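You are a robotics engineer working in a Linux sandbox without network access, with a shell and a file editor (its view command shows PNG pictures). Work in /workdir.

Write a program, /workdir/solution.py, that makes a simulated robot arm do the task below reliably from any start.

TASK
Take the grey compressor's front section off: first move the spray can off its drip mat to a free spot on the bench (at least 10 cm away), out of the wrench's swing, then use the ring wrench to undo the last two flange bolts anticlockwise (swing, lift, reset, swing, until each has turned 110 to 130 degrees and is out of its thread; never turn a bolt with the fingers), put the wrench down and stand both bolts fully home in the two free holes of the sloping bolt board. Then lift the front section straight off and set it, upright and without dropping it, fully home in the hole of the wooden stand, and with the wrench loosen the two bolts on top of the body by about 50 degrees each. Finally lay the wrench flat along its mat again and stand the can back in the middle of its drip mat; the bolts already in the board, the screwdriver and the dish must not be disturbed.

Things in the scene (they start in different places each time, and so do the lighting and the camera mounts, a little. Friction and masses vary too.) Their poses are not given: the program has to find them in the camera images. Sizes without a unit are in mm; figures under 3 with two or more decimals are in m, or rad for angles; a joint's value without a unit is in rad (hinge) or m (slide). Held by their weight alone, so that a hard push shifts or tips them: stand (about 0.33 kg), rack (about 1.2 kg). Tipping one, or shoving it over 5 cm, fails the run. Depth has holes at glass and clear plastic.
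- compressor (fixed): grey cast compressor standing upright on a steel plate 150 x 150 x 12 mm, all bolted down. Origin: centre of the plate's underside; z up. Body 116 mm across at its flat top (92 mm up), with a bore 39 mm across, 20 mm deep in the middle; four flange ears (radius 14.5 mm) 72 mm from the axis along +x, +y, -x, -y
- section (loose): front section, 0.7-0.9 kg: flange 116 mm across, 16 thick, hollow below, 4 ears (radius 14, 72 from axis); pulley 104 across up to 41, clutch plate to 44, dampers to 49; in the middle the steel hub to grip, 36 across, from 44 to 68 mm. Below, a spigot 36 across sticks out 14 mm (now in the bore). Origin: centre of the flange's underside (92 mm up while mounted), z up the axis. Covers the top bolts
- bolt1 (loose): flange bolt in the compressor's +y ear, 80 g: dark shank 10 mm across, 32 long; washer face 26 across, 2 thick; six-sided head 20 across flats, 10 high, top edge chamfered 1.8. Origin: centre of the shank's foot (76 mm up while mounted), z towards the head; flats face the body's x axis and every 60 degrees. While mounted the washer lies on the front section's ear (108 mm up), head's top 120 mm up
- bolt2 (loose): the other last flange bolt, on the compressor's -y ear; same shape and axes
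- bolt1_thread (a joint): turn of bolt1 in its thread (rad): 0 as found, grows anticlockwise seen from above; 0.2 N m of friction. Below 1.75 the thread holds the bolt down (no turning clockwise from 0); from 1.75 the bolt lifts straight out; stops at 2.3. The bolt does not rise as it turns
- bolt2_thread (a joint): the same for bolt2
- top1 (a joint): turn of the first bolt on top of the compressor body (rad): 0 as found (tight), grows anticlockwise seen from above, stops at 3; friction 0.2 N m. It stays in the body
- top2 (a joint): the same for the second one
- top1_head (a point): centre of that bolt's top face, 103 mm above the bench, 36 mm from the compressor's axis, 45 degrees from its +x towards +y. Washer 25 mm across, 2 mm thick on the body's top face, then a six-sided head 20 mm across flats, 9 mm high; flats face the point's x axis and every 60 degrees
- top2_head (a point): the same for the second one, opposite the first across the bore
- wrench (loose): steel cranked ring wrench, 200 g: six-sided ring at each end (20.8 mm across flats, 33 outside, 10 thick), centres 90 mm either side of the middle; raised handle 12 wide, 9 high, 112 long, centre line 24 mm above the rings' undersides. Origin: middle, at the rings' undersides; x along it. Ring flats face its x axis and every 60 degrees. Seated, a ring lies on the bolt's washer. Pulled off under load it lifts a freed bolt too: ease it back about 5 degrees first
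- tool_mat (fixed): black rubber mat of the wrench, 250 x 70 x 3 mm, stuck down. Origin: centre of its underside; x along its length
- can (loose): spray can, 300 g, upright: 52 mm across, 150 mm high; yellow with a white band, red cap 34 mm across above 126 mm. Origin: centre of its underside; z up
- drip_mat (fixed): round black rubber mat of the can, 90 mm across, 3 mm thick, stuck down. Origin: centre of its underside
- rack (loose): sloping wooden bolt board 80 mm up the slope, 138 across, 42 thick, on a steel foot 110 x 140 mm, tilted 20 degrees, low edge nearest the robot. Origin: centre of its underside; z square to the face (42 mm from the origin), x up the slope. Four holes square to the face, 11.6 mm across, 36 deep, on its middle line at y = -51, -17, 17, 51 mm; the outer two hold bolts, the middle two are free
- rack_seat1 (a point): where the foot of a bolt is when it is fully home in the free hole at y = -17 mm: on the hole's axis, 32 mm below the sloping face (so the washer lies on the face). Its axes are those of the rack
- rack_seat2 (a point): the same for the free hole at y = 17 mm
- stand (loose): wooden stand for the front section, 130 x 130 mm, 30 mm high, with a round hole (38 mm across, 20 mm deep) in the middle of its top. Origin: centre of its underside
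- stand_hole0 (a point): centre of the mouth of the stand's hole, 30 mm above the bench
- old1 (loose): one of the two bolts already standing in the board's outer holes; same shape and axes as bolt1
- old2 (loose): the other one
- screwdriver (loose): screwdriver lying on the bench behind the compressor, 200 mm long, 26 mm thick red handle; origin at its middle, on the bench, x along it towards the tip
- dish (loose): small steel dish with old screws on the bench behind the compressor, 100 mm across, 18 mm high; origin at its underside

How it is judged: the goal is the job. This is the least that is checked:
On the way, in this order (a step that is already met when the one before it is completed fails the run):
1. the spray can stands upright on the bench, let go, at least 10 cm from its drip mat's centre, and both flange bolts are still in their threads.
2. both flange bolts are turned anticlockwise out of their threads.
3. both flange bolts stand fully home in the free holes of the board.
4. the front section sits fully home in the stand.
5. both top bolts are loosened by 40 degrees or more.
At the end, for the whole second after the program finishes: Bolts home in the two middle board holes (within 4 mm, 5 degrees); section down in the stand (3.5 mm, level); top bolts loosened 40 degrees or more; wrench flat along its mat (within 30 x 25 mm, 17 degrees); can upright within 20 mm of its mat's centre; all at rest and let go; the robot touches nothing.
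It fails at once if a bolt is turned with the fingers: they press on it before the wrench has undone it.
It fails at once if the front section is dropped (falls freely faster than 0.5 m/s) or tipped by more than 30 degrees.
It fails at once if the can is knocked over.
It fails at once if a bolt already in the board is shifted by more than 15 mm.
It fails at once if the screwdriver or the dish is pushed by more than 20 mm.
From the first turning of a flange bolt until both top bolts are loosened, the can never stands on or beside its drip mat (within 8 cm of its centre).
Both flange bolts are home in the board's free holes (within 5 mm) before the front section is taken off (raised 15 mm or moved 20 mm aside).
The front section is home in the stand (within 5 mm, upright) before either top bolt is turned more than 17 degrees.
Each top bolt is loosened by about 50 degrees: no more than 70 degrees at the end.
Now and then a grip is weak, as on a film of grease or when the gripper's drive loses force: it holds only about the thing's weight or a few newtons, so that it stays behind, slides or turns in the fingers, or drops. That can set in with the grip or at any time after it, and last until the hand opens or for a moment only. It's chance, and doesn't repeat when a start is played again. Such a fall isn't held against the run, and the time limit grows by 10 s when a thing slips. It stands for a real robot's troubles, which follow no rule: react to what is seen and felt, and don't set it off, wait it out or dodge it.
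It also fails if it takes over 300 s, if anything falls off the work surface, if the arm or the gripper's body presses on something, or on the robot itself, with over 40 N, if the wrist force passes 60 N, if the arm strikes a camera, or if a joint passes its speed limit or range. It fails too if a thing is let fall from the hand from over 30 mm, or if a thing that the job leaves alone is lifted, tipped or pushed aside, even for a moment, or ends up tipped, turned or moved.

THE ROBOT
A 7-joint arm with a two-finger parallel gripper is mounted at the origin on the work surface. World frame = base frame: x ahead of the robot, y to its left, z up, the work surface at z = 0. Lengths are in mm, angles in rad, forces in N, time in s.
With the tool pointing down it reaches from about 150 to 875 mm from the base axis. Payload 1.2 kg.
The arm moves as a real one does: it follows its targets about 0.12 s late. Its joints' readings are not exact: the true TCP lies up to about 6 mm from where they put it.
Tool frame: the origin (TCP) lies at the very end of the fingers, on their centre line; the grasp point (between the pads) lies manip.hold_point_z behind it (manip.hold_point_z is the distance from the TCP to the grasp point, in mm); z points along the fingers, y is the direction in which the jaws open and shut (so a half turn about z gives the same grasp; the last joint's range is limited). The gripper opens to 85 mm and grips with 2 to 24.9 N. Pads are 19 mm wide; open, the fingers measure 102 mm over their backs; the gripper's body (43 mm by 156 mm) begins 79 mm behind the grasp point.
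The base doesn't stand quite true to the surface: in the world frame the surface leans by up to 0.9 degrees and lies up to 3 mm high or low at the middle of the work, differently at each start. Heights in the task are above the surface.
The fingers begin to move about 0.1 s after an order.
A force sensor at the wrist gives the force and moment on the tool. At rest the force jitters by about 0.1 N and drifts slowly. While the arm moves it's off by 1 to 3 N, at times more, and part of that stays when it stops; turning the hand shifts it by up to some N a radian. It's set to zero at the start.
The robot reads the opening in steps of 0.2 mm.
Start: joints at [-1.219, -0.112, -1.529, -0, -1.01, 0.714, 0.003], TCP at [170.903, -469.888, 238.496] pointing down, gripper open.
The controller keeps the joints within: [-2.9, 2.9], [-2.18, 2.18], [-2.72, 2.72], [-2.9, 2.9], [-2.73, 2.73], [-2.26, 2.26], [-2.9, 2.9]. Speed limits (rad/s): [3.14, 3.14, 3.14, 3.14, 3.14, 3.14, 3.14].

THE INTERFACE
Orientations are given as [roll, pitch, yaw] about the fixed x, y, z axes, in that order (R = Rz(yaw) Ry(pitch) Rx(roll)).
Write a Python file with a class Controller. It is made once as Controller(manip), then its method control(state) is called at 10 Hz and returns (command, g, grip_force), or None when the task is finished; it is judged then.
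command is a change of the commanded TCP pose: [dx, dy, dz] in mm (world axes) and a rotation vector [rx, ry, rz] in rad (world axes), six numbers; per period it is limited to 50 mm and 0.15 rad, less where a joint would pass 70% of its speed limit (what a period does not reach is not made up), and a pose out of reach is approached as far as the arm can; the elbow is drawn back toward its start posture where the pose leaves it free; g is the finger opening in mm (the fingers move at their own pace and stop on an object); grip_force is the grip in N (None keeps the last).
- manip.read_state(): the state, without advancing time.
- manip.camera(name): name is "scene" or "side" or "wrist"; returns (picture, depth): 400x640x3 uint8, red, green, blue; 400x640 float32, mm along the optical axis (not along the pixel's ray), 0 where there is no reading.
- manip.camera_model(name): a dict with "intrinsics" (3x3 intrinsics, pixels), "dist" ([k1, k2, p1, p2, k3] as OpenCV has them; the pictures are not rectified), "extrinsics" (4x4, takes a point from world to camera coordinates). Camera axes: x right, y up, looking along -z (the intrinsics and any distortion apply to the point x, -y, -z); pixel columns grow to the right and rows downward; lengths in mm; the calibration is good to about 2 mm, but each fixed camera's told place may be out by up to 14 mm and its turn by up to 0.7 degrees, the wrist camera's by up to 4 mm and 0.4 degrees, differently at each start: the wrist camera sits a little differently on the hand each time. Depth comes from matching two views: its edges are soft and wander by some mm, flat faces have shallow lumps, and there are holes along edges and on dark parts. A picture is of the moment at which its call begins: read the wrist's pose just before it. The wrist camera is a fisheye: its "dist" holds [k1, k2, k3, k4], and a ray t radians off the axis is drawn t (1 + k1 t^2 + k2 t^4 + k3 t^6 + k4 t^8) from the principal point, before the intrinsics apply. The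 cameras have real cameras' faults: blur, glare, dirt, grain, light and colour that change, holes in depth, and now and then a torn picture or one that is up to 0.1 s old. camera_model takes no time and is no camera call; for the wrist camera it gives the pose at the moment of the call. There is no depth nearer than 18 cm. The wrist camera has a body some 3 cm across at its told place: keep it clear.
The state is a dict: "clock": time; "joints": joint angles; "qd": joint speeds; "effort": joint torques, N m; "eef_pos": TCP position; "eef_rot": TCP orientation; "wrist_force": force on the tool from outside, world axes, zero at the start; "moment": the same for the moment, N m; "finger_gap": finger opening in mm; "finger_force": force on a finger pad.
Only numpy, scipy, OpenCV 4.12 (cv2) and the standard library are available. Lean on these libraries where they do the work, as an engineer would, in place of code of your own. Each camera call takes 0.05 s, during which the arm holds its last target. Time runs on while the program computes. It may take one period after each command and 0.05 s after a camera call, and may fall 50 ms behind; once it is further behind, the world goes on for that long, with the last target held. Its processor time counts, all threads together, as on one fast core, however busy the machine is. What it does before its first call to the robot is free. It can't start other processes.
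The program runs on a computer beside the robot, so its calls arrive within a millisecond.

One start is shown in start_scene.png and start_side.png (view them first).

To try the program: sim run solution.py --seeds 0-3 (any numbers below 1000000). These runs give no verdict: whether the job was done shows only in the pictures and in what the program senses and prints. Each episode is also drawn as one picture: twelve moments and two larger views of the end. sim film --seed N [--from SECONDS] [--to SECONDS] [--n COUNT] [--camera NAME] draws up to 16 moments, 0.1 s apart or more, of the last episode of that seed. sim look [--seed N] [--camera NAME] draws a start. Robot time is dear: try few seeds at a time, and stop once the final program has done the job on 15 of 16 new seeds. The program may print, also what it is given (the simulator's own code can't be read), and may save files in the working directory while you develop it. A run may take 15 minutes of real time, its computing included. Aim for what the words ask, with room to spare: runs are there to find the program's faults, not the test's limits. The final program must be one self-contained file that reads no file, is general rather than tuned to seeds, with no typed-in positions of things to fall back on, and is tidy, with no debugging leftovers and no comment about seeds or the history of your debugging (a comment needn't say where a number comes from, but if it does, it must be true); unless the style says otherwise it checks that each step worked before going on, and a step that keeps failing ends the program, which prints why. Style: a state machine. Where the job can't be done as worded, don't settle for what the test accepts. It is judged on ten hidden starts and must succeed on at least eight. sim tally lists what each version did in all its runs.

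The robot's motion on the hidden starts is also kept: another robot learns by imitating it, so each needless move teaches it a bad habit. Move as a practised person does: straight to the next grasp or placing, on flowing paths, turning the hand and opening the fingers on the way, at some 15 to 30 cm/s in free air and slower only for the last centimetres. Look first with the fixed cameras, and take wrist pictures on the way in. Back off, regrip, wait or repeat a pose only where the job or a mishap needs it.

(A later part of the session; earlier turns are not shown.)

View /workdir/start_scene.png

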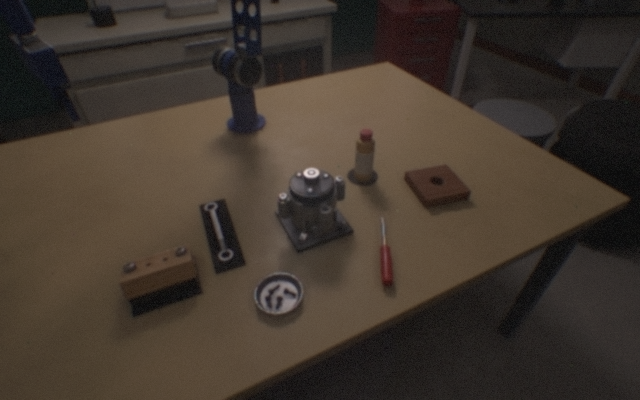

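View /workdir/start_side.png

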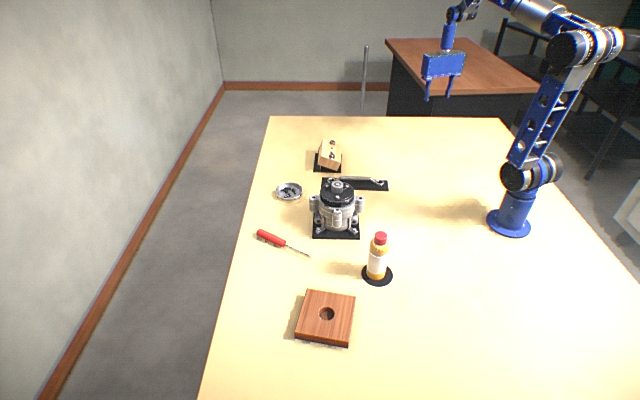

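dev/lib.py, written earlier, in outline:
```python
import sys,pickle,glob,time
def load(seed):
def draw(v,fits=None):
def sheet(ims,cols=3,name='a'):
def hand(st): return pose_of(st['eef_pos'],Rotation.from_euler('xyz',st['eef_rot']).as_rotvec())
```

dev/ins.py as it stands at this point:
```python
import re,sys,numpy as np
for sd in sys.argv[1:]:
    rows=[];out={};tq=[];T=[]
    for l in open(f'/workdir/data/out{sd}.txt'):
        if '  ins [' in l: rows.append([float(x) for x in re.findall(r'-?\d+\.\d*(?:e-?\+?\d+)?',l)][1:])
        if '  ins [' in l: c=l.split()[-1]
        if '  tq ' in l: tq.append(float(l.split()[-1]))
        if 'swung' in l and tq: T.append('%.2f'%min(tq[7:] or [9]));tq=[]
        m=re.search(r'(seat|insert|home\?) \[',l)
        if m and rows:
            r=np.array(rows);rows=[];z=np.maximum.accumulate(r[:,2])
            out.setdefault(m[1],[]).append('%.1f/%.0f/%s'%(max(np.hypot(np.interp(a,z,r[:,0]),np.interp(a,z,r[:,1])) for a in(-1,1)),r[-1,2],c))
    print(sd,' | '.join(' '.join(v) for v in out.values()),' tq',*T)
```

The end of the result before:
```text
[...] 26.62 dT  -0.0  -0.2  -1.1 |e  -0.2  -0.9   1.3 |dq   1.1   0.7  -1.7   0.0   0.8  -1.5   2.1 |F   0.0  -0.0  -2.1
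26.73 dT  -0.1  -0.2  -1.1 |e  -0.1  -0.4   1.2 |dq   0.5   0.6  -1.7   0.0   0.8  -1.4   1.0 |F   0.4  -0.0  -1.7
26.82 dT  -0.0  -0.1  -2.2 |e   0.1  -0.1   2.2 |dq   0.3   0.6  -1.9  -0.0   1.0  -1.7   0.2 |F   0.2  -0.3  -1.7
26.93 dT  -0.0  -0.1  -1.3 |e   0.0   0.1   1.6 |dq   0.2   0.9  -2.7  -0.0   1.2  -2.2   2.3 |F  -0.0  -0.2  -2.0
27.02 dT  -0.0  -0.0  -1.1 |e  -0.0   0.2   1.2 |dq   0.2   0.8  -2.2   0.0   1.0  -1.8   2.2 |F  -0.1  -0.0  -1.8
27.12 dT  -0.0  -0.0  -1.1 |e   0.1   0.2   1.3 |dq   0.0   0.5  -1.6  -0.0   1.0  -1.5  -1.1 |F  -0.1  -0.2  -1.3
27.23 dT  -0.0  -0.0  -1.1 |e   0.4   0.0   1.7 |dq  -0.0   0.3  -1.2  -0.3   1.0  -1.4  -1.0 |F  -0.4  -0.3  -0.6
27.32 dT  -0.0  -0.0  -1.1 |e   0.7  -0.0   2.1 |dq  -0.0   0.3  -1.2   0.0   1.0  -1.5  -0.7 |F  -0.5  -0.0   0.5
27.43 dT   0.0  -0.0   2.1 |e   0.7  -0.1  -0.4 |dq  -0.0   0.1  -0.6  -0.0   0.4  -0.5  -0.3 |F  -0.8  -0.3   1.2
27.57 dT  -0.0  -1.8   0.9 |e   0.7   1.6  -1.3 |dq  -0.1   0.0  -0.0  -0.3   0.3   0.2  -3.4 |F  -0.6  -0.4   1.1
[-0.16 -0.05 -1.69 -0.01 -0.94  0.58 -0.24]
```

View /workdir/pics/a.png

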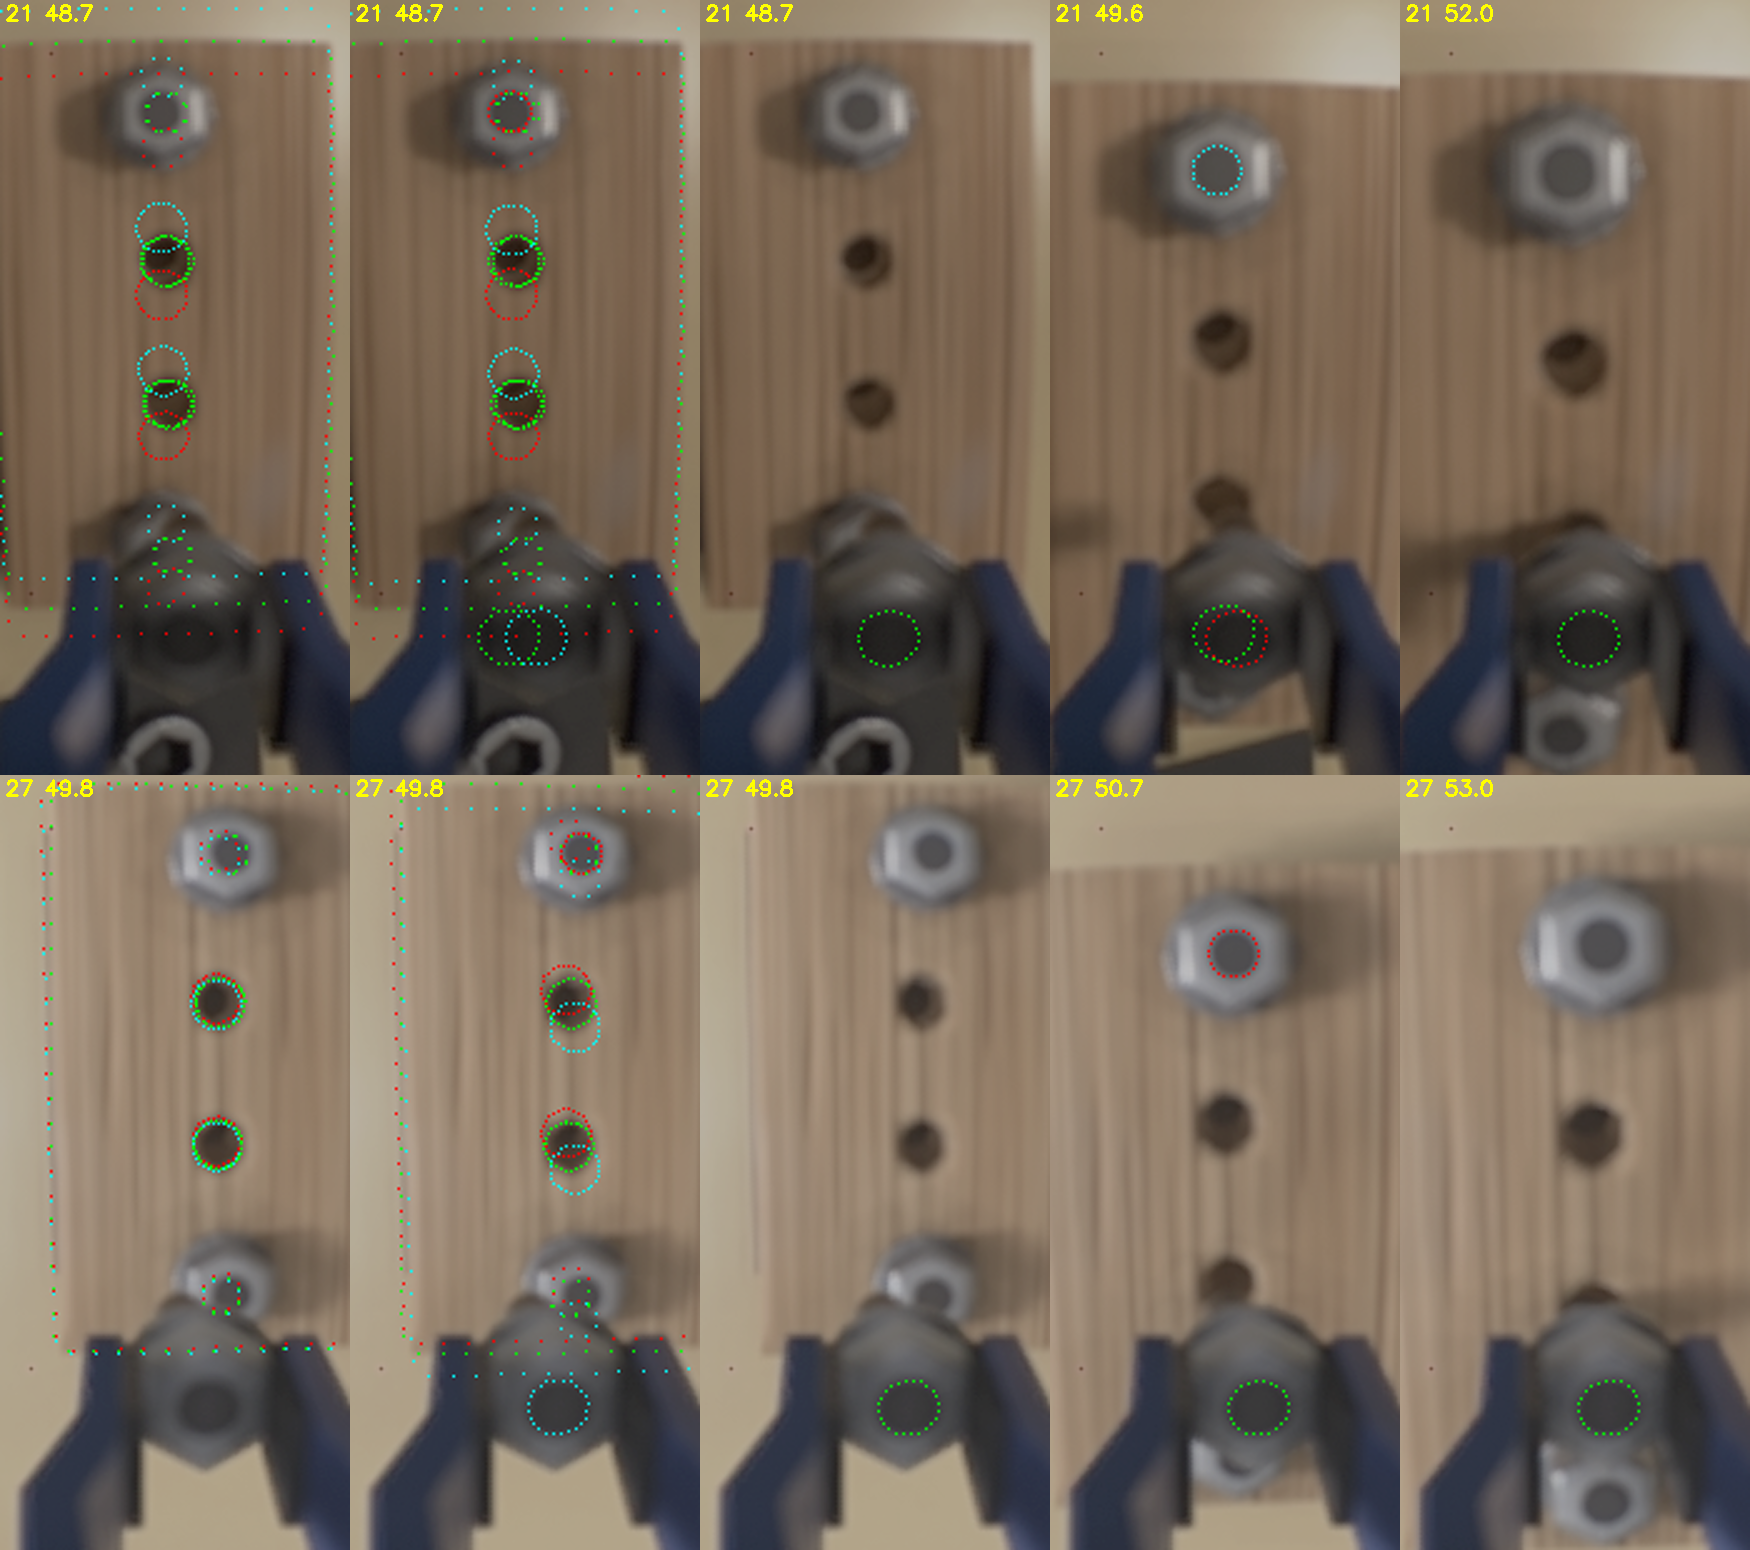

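```bash
cd /workdir; cat > dev/t14.py <<'E'
from lib import *
import re
nums=lambda m:[float(x) for x in re.findall(r'-?\d+\.\d*',m)]
ims=[];st=[]
for sd in (7,19,21,22,24,25,26,27,15,17,20,23):
    V,S,P=load(sd);n=0
    for t,m in P:
        if 'head' in m: h=nums(m)
        if m.startswith('rack') and n<2 and not(n and sd in(21,27)):
            n+=1;v=[v for v in V if abs(v.t-t)<.01][-1];H=v.hand@pose_of(h)@DOWN
            c=v.project(apply(H,(10,0,-11))).astype(int)-(32,28);K=5
            im=cv2.resize(v.picture[c[1]:c[1]+64,c[0]:c[0]+64,::-1],None,fx=K,fy=K,interpolation=cv2.INTER_CUBIC);im=(255*(im/im.max())**.6).astype('u1').copy()
            for o in (circle(-44*UP,5,0,5,(-1.5,1.5)),circle(-12*UP,13,0,7,(-1.5,1.5))):
                for u in v.project(apply(H,o[:,:3])): cv2.circle(im,((u-c+.5)*K).astype(int),1,(0,255,0),-1)
            ims.append(cv2.putText(im,'%d'%sd,(5,20),0,.7,(0,0,255),2))
        if m.startswith('drift') and len(nums(m))==3 and n<3:
            n=3;v=[v for v in V if abs(v.t-t)<.01][-1];st.append(cv2.putText(cv2.resize(draw(v,v.fits[-1:])[40:300,130:540],None,fx=1.5,fy=1.5),'%d %s'%(sd,m),(5,20),0,.7,(0,0,255),2))
sheet(ims,6);sheet(st[:9],3,'b')
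E
python3 dev/t14.py; python3 dev/lib.py tr 27 46.2 48; python3 dev/lib.py tr 19 69.9 70.9;  python3 dev/lib.py tr 22 74.2 75
```

View /workdir/pics/a.png

View /workdir/pics/b.png

```text
46.20 586.4  67.7 118.5 h-94.9 |e  -0.4  -0.2   1.9 |r  -0.1   0.0   0.0 |F  -0.0   0.1   0.0 |M  -0.02   0.01   0.01 |32.1 0.0
46.30 586.5  67.5 116.9 h-94.9 |e  -0.1  -0.1   0.3 |r  -0.0   0.0   0.0 |F  -0.1  -0.1   0.2 |M  -0.01   0.02  -0.00 |32.1 0.0
46.40 587.1  67.4 116.7 h-94.9 |e  -0.1   0.5   0.1 |r   0.1   0.0  -0.0 |F  -0.0  -0.4   0.4 |M   0.05  -0.01   0.00 |24.0 0.4
46.50 588.5  67.6 116.8 h-94.9 |e  -0.4   1.9   0.2 |r   0.3   0.1   0.0 |F  -0.8   0.6   0.0 |M   0.13   0.13   0.00 |19.6 24.9
46.65 588.4  67.6 116.8 h-94.9 |e  -0.4   1.8  -0.5 |r   0.3   0.1   0.0 |F  -0.7   0.9  -0.6 |M   0.22   0.13   0.01 |19.6 24.9
46.75 588.4  67.6 116.9 h-94.9 |e  -0.3   1.8  -1.8 |r   0.3   0.1   0.0 |F  -0.9   1.8  -0.8 |M   0.37   0.14   0.00 |19.6 24.9
46.85 588.3  67.5 117.0 h-94.9 |e  -0.2   1.7  -4.0 |r   0.3   0.1   0.0 |F  -0.9   2.5  -1.1 |M   0.55   0.19  -0.00 |19.6 24.9
46.95 588.3  67.5 117.7 h-94.9 |e  -0.2   1.6  -6.5 |r   0.2   0.0   0.0 |F  -1.4   3.2  -1.7 |M   0.67   0.20   0.01 |19.6 25.0
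47.05 588.0  67.6 120.9 h-94.9 |e  -0.2   1.3  -8.8 |r   0.1   0.0   0.0 |F  -1.6   3.9  -2.2 |M   0.78   0.29  -0.01 |19.6 25.0
47.15 587.7  67.6 127.2 h-94.9 |e  -0.2   1.0 -10.3 |r   0.1   0.0   0.0 |F  -1.5   3.4  -2.5 |M   0.79   0.35   0.02 |19.6 25.0
47.25 584.3  66.6 135.2 h-94.9 |e   1.1  -2.2 -11.2 |r  -0.4  -0.1   0.0 |F  -0.8   2.9  -1.4 |M   0.57   0.17   0.02 |19.6 25.0
47.35 582.8  66.8 144.3 h-94.9 |e   1.1  -3.7 -13.6 |r  -0.6  -0.1   0.1 |F  -1.1   1.4  -1.3 |M   0.28   0.09   0.01 |19.6 24.9
47.45 580.9  66.2 155.8 h-94.9 |e   1.8  -5.4 -17.1 |r  -0.9  -0.2   0.0 |F  -0.1  -0.2  -1.1 |M  -0.01   0.02   0.01 |19.6 24.9
47.55 583.1  66.8 170.7 h-94.9 |e  -0.1  -3.6 -18.8 |r  -0.6  -0.1   0.0 |F  -0.5  -0.1  -1.7 |M  -0.01   0.06   0.00 |19.6 24.9
47.65 585.8  65.8 187.5 h-94.9 |e  -3.5  -1.2 -15.9 |r  -0.1  -0.0   0.0 |F   0.0  -0.0  -0.9 |M  -0.00   0.04  -0.00 |19.6 24.9
47.75 585.9  61.8 201.4 h-94.9 |e  -8.6  -1.5  -9.9 |r  -0.1  -0.0   0.1 |F  -0.4  -0.5  -0.5 |M  -0.02   0.04   0.01 |19.6 24.9
47.85 586.8  53.1 210.1 h-94.8 |e -15.0  -1.1  -4.7 |r   0.1   0.0   0.1 |F  -0.9   0.4  -0.7 |M   0.01   0.07  -0.00 |19.6 24.9
47.95 586.5  38.6 213.8 h-94.8 |e -20.0  -1.8  -1.8 |r  -0.0  -0.0   0.1 |F  -1.0  -0.2  -1.0 |M  -0.03   0.06   0.00 |19.6 24.9
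69.91 574.8 331.2 162.1 h1.3 |e  -2.5 -14.0   5.8 |r   0.0   0.1   0.3 |F  -1.5   1.0  -8.0 |M   0.14   0.08   0.00 |35.6 24.9
70.01 575.8 345.7 156.3 h1.3 |e  -1.6  -9.8   7.6 |r   0.0   0.0   0.2 |F  -0.4   0.6  -8.3 |M   0.18  -0.01  -0.01 |35.6 24.9
70.11 576.6 355.6 149.3 h1.3 |e  -0.8  -4.8   9.8 |r   0.0  -0.0   0.2 |F  -0.3   1.2  -7.4 |M   0.17  -0.01   0.00 |35.6 24.9
70.21 577.0 360.1 141.8 h1.2 |e  -0.5  -1.8  11.8 |r  -0.0   0.1   0.1 |F  -0.2   0.2  -8.9 |M   0.09   0.05   0.01 |35.6 24.9
70.31 579.0 362.4 134.7 h1.1 |e   1.6   0.3  11.8 |r   0.1  -0.2   0.0 |F   0.5   0.3  -7.9 |M   0.04   0.02  -0.00 |35.6 24.9
70.41 580.4 363.2 126.6 h1.1 |e   2.9   0.9   7.9 |r   0.2  -0.4  -0.0 |F   1.4   0.0  -8.3 |M   0.08  -0.14  -0.00 |35.6 24.9
70.56 576.8 361.0 118.9 h1.1 |e  -4.2  -1.8   6.2 |r  -0.2   0.4   0.0 |F  -1.1  -0.3  -7.4 |M  -0.10   0.23   0.00 |35.6 24.9
70.66 580.8 363.4 113.9 h1.0 |e  -1.1   0.1   6.5 |r   0.1  -0.0   0.0 |F  -0.4   0.7  -7.8 |M   0.02   0.00  -0.01 |35.6 24.9
70.76 583.9 365.1 109.3 h1.0 |e   2.4   2.0   5.4 |r   0.3  -0.4   0.0 |F   0.9   0.9  -8.0 |M   0.13  -0.20   0.01 |35.6 24.9
70.86 580.4 363.0 104.5 h1.0 |e  -0.4   0.3   3.3 |r  -0.1   0.2   0.0 |F   0.4   0.4  -8.3 |M   0.03   0.01   0.01 |35.6 24.9
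74.28 577.6 -358.0 147.4 h0.4 |e  -3.7   1.8   9.2 |r  -0.3   0.0  -0.5 |F   0.7  -0.6  -7.7 |M  -0.13  -0.01   0.00 |35.6 24.9
74.38 580.1 -360.3 138.8 h0.6 |e  -1.4   1.3  10.5 |r   0.1  -0.1  -0.3 |F  -0.3  -0.1  -8.8 |M  -0.04   0.04   0.01 |35.6 24.9
74.47 582.6 -361.2 132.5 h0.8 |e   1.1   0.4  11.6 |r   0.1  -0.2  -0.1 |F   0.1  -0.1  -7.5 |M   0.03  -0.01   0.01 |35.6 24.9
74.58 584.4 -362.9 125.0 h0.9 |e   3.0  -1.3   8.5 |r  -0.1  -0.5  -0.1 |F   1.5  -0.3  -8.4 |M  -0.06  -0.16  -0.00 |35.6 24.9
74.72 580.7 -361.1 117.0 h0.9 |e   3.1   2.9   6.5 |r   0.1   0.3   0.2 |F  -0.1   0.6  -6.5 |M   0.13   0.07   0.01 |35.6 24.9
74.83 579.8 -361.2 109.7 h1.1 |e   2.8   3.4   4.5 |r   0.1   0.2   0.3 |F   0.4   0.2  -8.4 |M   0.04  -0.03   0.00 |35.6 24.9
74.92 579.1 -362.5 105.1 h1.0 |e   2.2   2.3   3.6 |r  -0.0   0.0   0.2 |F   0.3   0.4  -7.7 |M   0.02  -0.01   0.01 |35.6 24.9
```

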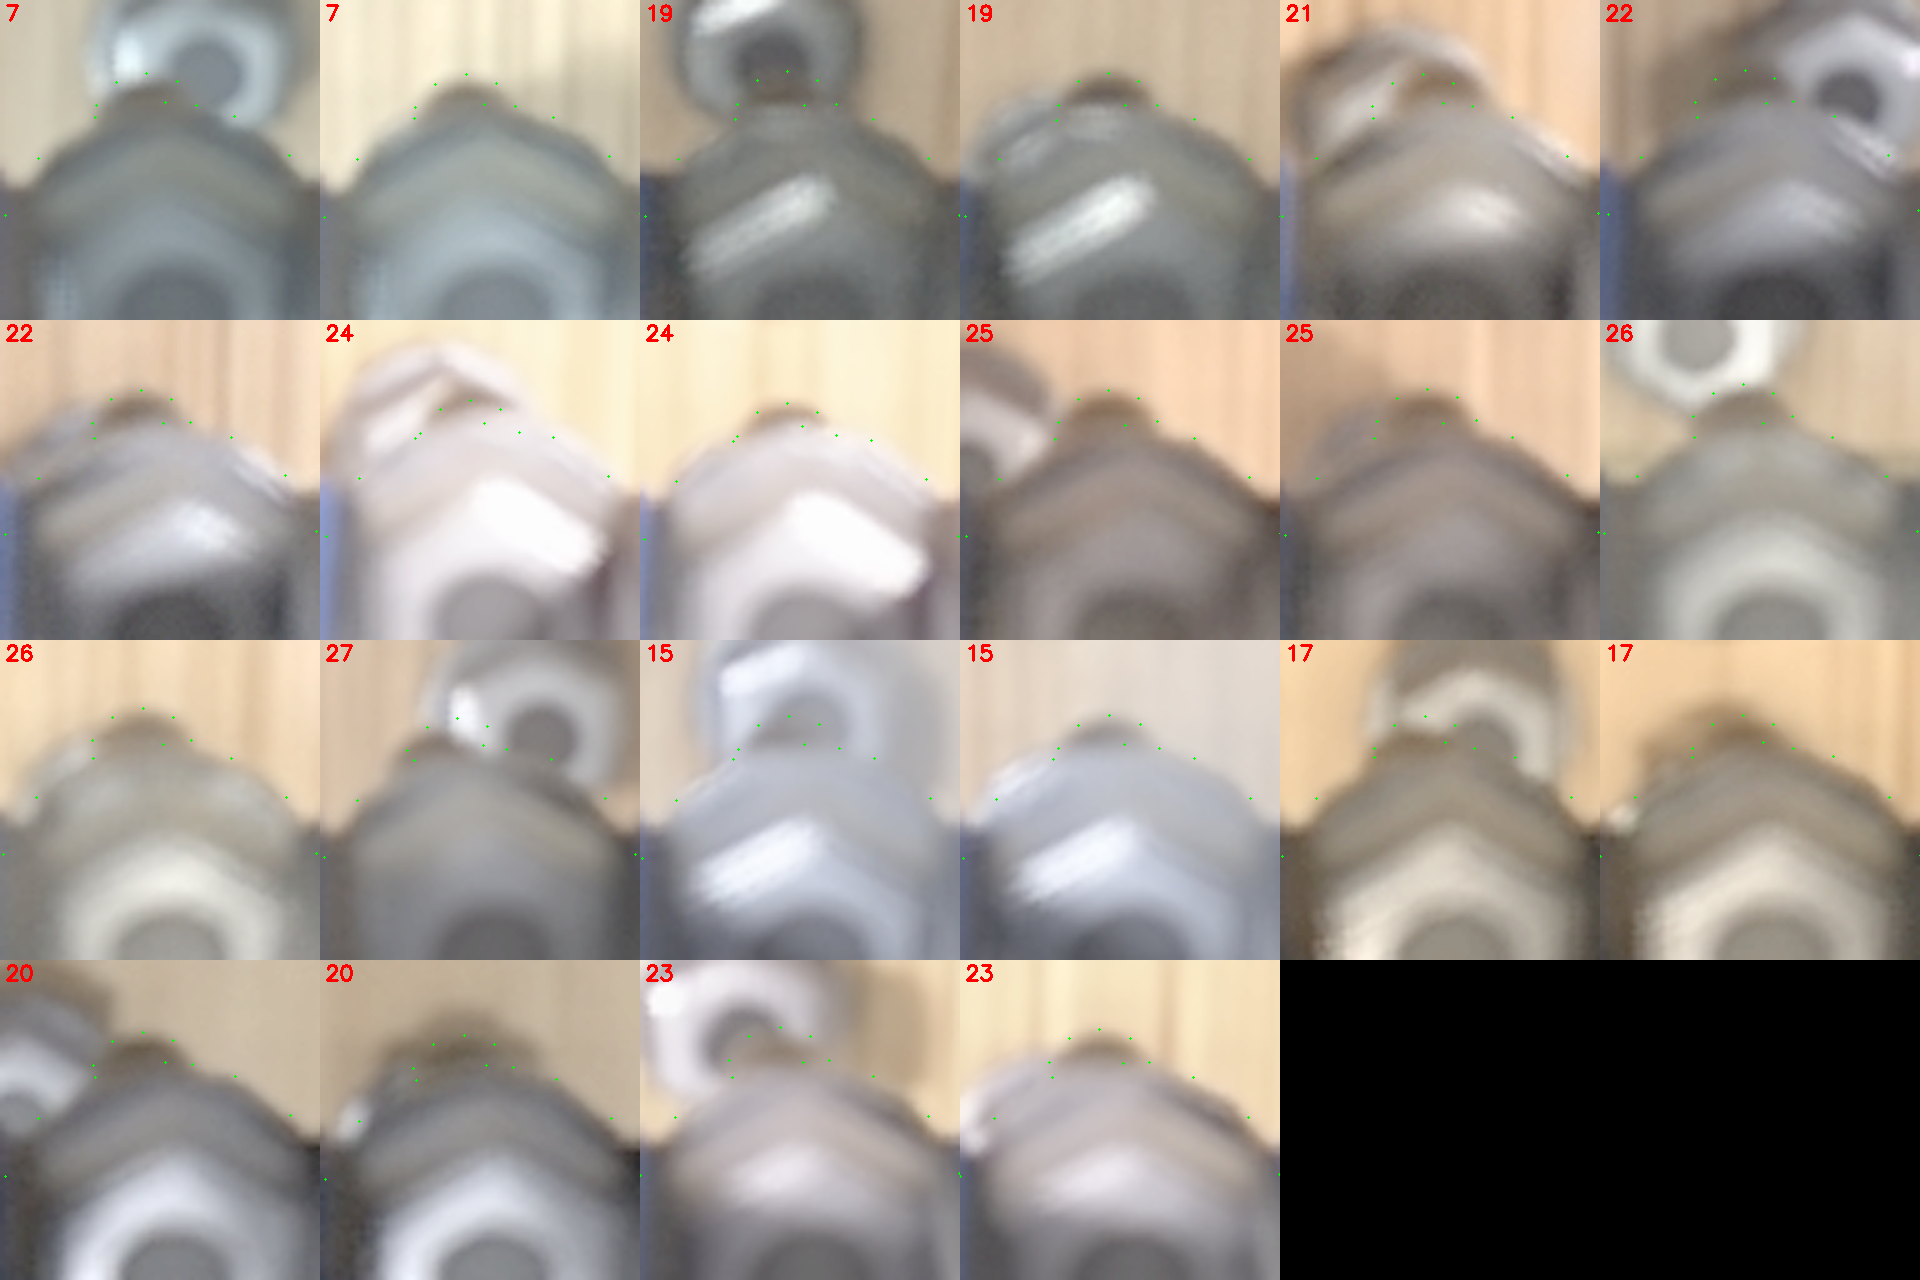

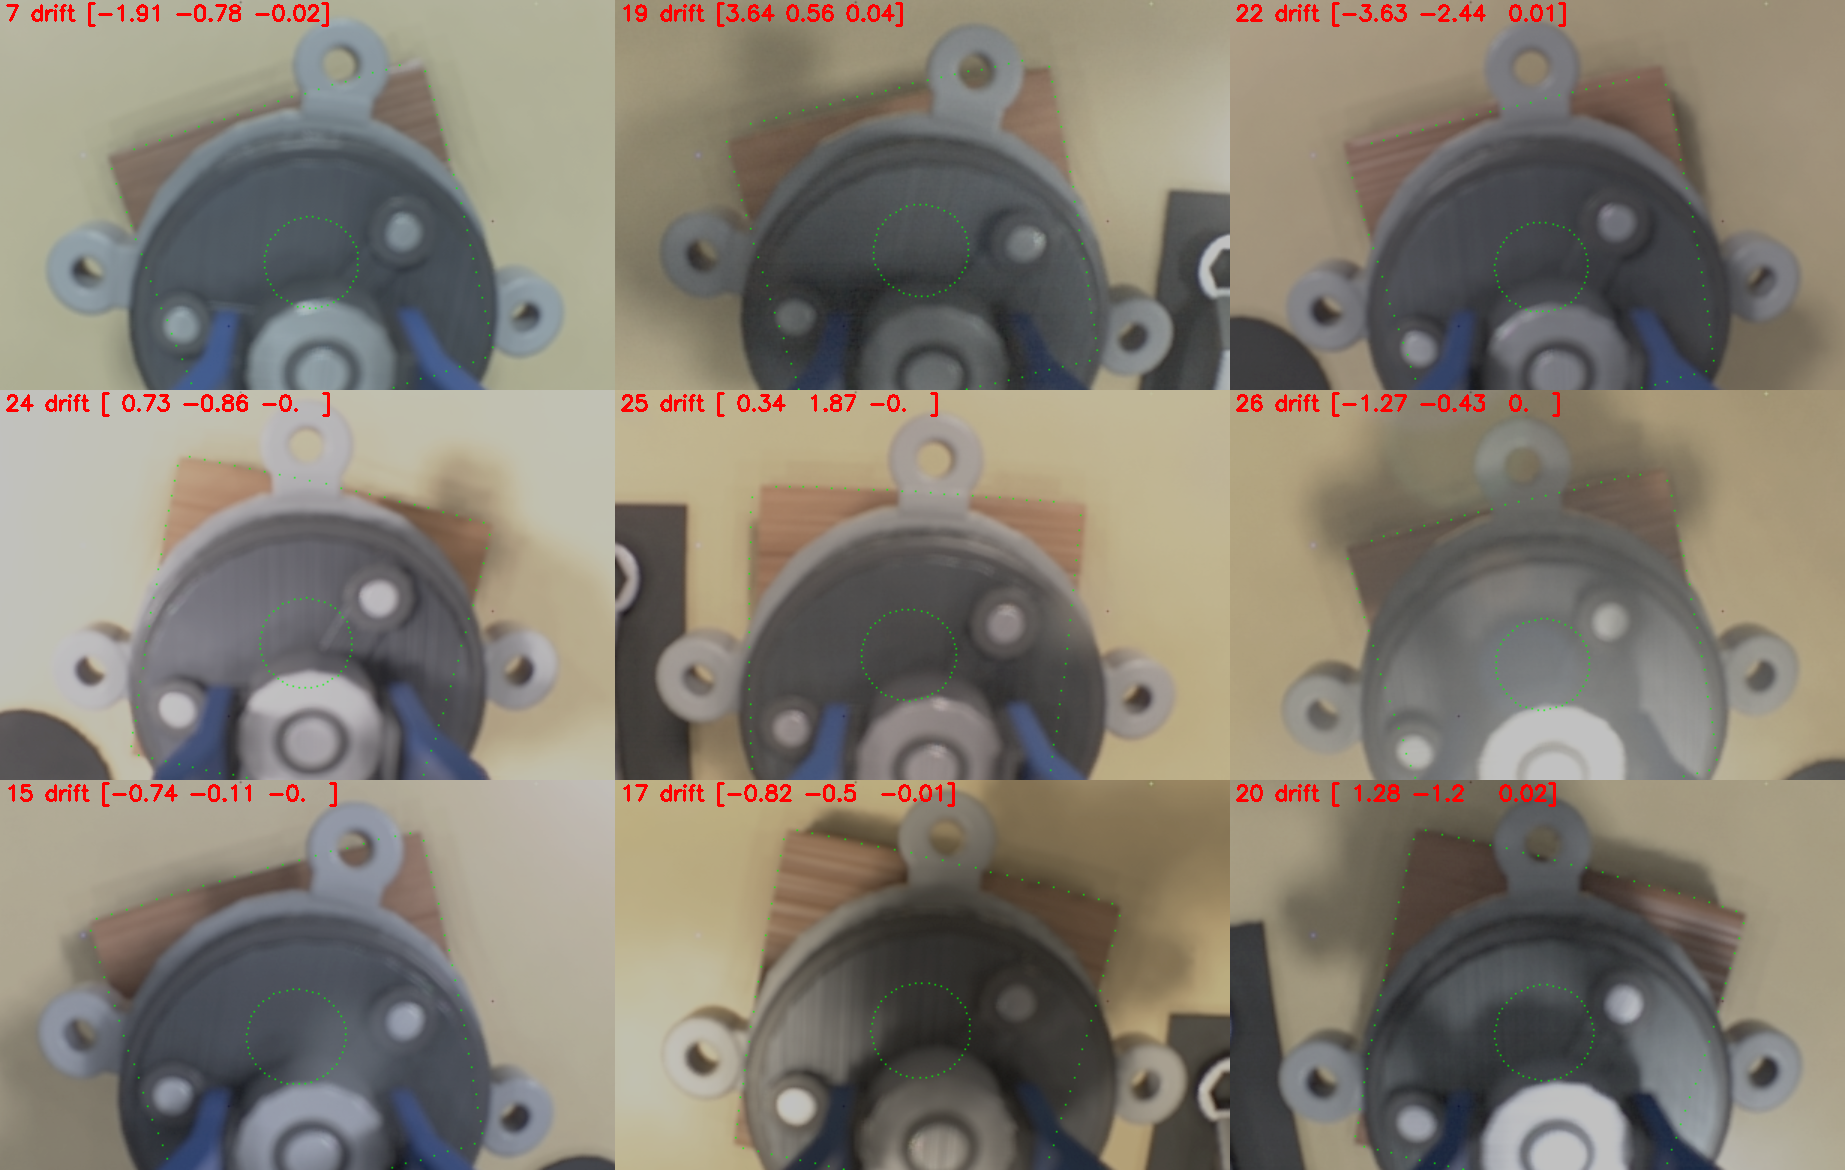

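```bash
cd /workdir; cat > dev/t15.py <<'E'
from lib import *
NS=len(box(65,65,0))+48;ims=[]
for sd in (19,22,7,24,25,26,15,17,20,23,16,18,14,12):
    V,S,P=load(sd);t0=[t for t,m in P if m.startswith('stand')][0];t1=[t for t,m in P if m.startswith('home')][0]
    vs=[v for v in V if t0-.01<=v.t<=t1+.01];ref=None;o=''
    F=[[f for f in v.fits if len(f[0])==NS] for v in vs];ref=F[-3][-1][2]
    for v,f in zip(vs,F):
        sec=v.hand@pose_of(51*UP)@DOWN;ih=None
        if f: p=f[-1][2]
        else:
            yaw=float([m for t,m in P if m.startswith('comp')][0].split(']')[1].split()[0])*DEG
            hide_section(v,upright(sec[:3,3],yaw));ol=stand_outline(v,p);r=v.fit(ol,p,(3,3,0,0,0,.02),(8,4,2));p=r.pose;f=[(ol,p,p,r.support)]
        o+=' %s y%.1f s%.2f'%((p-ref)[:2,3],(yaw_of(p)-yaw_of(ref))/DEG,f[-1][3])
        if sd in(19,22) and v is not vs[0]:
            pose=p@pose_of(30*UP);im=v.colours(v.square(pose,80,.3))[...,::-1];im=cv2.normalize(im,None,0,255,cv2.NORM_MINMAX).astype('u1').copy()
            for q in np.vstack([box(65,65,0),circle(0,19)]): cv2.circle(im,(267+q[:2]/.3).astype(int),1,(0,255,0),-1)
            ims.append(im)
    print(sd,o,'spig',(sec-ref)[:3,3])
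sheet(ims,3)
E
python3 dev/t15.py
```

View /workdir/pics/a.png

```text
19  [-0.01  0.03] y0.1 s0.81 [0. 0.] y0.0 s0.82 [3.64 0.56] y-0.0 s0.67 [3.66 0.21] y0.1 s0.67 spig [ 3.14 -0.75 42.89]
22  [-0.09 -0.09] y-0.1 s0.80 [0. 0.] y0.0 s0.81 [-3.63 -2.44] y-0.0 s0.58 [-3.87 -2.25] y-0.7 s0.82 spig [-3.03 -2.47 44.44]
7  [-0.02 -0.02] y-0.0 s0.91 [0. 0.] y0.0 s0.92 [-1.91 -0.78] y0.1 s0.61 [-2.26 -0.86] y-0.3 s0.79 spig [-0.91 -0.9  30.1 ]
24  [0.01 0.94] y0.0 s0.93 [-0.16  0.05] y0.1 s0.90 [0. 0.] y0.0 s0.92 [ 0.73 -0.86] y-0.0 s0.67 [ 0.76 -1.54] y0.2 s0.95 spig [-0.22 -1.36 36.79]
25  [0.01 0.06] y0.0 s0.94 [0. 0.] y0.0 s0.94 [0.34 1.87] y0.2 s0.64 [0.42 0.63] y0.2 s0.88 spig [ 1.08  2.04 31.13]
26  [-0.1   0.02] y180.0 s0.92 [0. 0.] y0.0 s0.90 [-1.27 -0.43] y0.0 s0.64 [-1.14 -0.77] y0.0 s0.78 spig [-1.2  -0.16 29.34]
15  [ 0. -0.] y0.0 s0.86 [0. 0.] y0.0 s0.85 [-0.74 -0.11] y-0.1 s0.73 [-0.23  0.05] y-0.3 s0.88 spig [ 0.22 -0.16 29.54]
17  [-0.1   0.07] y0.0 s0.96 [0. 0.] y0.0 s0.97 [-0.82 -0.5 ] y0.0 s0.76 [-0.1  -0.21] y-0.1 s0.89 spig [ 0.09 -0.43 29.66]
20  [ 0.03 -0.01] y-0.0 s0.88 [0. 0.] y0.0 s0.88 [ 1.28 -1.2 ] y-0.2 s0.82 [ 1.56 -1.4 ] y-0.5 s0.97 spig [ 1.94 -1.3  31.07]
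23  [ 0.03 -0.  ] y0.0 s0.94 [0. 0.] y0.0 s0.93 [-0.53 -0.07] y-0.1 s0.73 [0.15 0.09] y0.0 s0.85 spig [-0.24  0.71 29.77]
16  [-0.   -0.03] y-0.1 s0.98 [0. 0.] y0.0 s0.97 [-1.25 -0.45] y-0.2 s0.82 [-1.45 -0.56] y-0.2 s0.84 spig [-0.46 -0.33 30.53]
18  [-0.46 -0.04] y0.1 s0.94 [0. 0.] y0.0 s0.83 [-1.67 -0.25] y-0.1 s0.73 [-0.8   0.66] y-0.7 s0.76 spig [-2.06  0.23 31.64]
14  [ 0.55 -0.  ] y0.2 s0.84 [0. 0.] y0.0 s0.86 [ 0.97 -0.88] y0.0 s0.85 [ 0.89 -1.12] y0.1 s1.00 spig [ 2.33 -1.23 31.45]
12  [0.02 0.05] y0.0 s0.95 [0. 0.] y0.0 s0.95 [-0.77 -0.43] y-0.1 s1.00 [-0.53 -0.41] y-0.1 s1.00 spig [-0.3   0.25 29.25]
```

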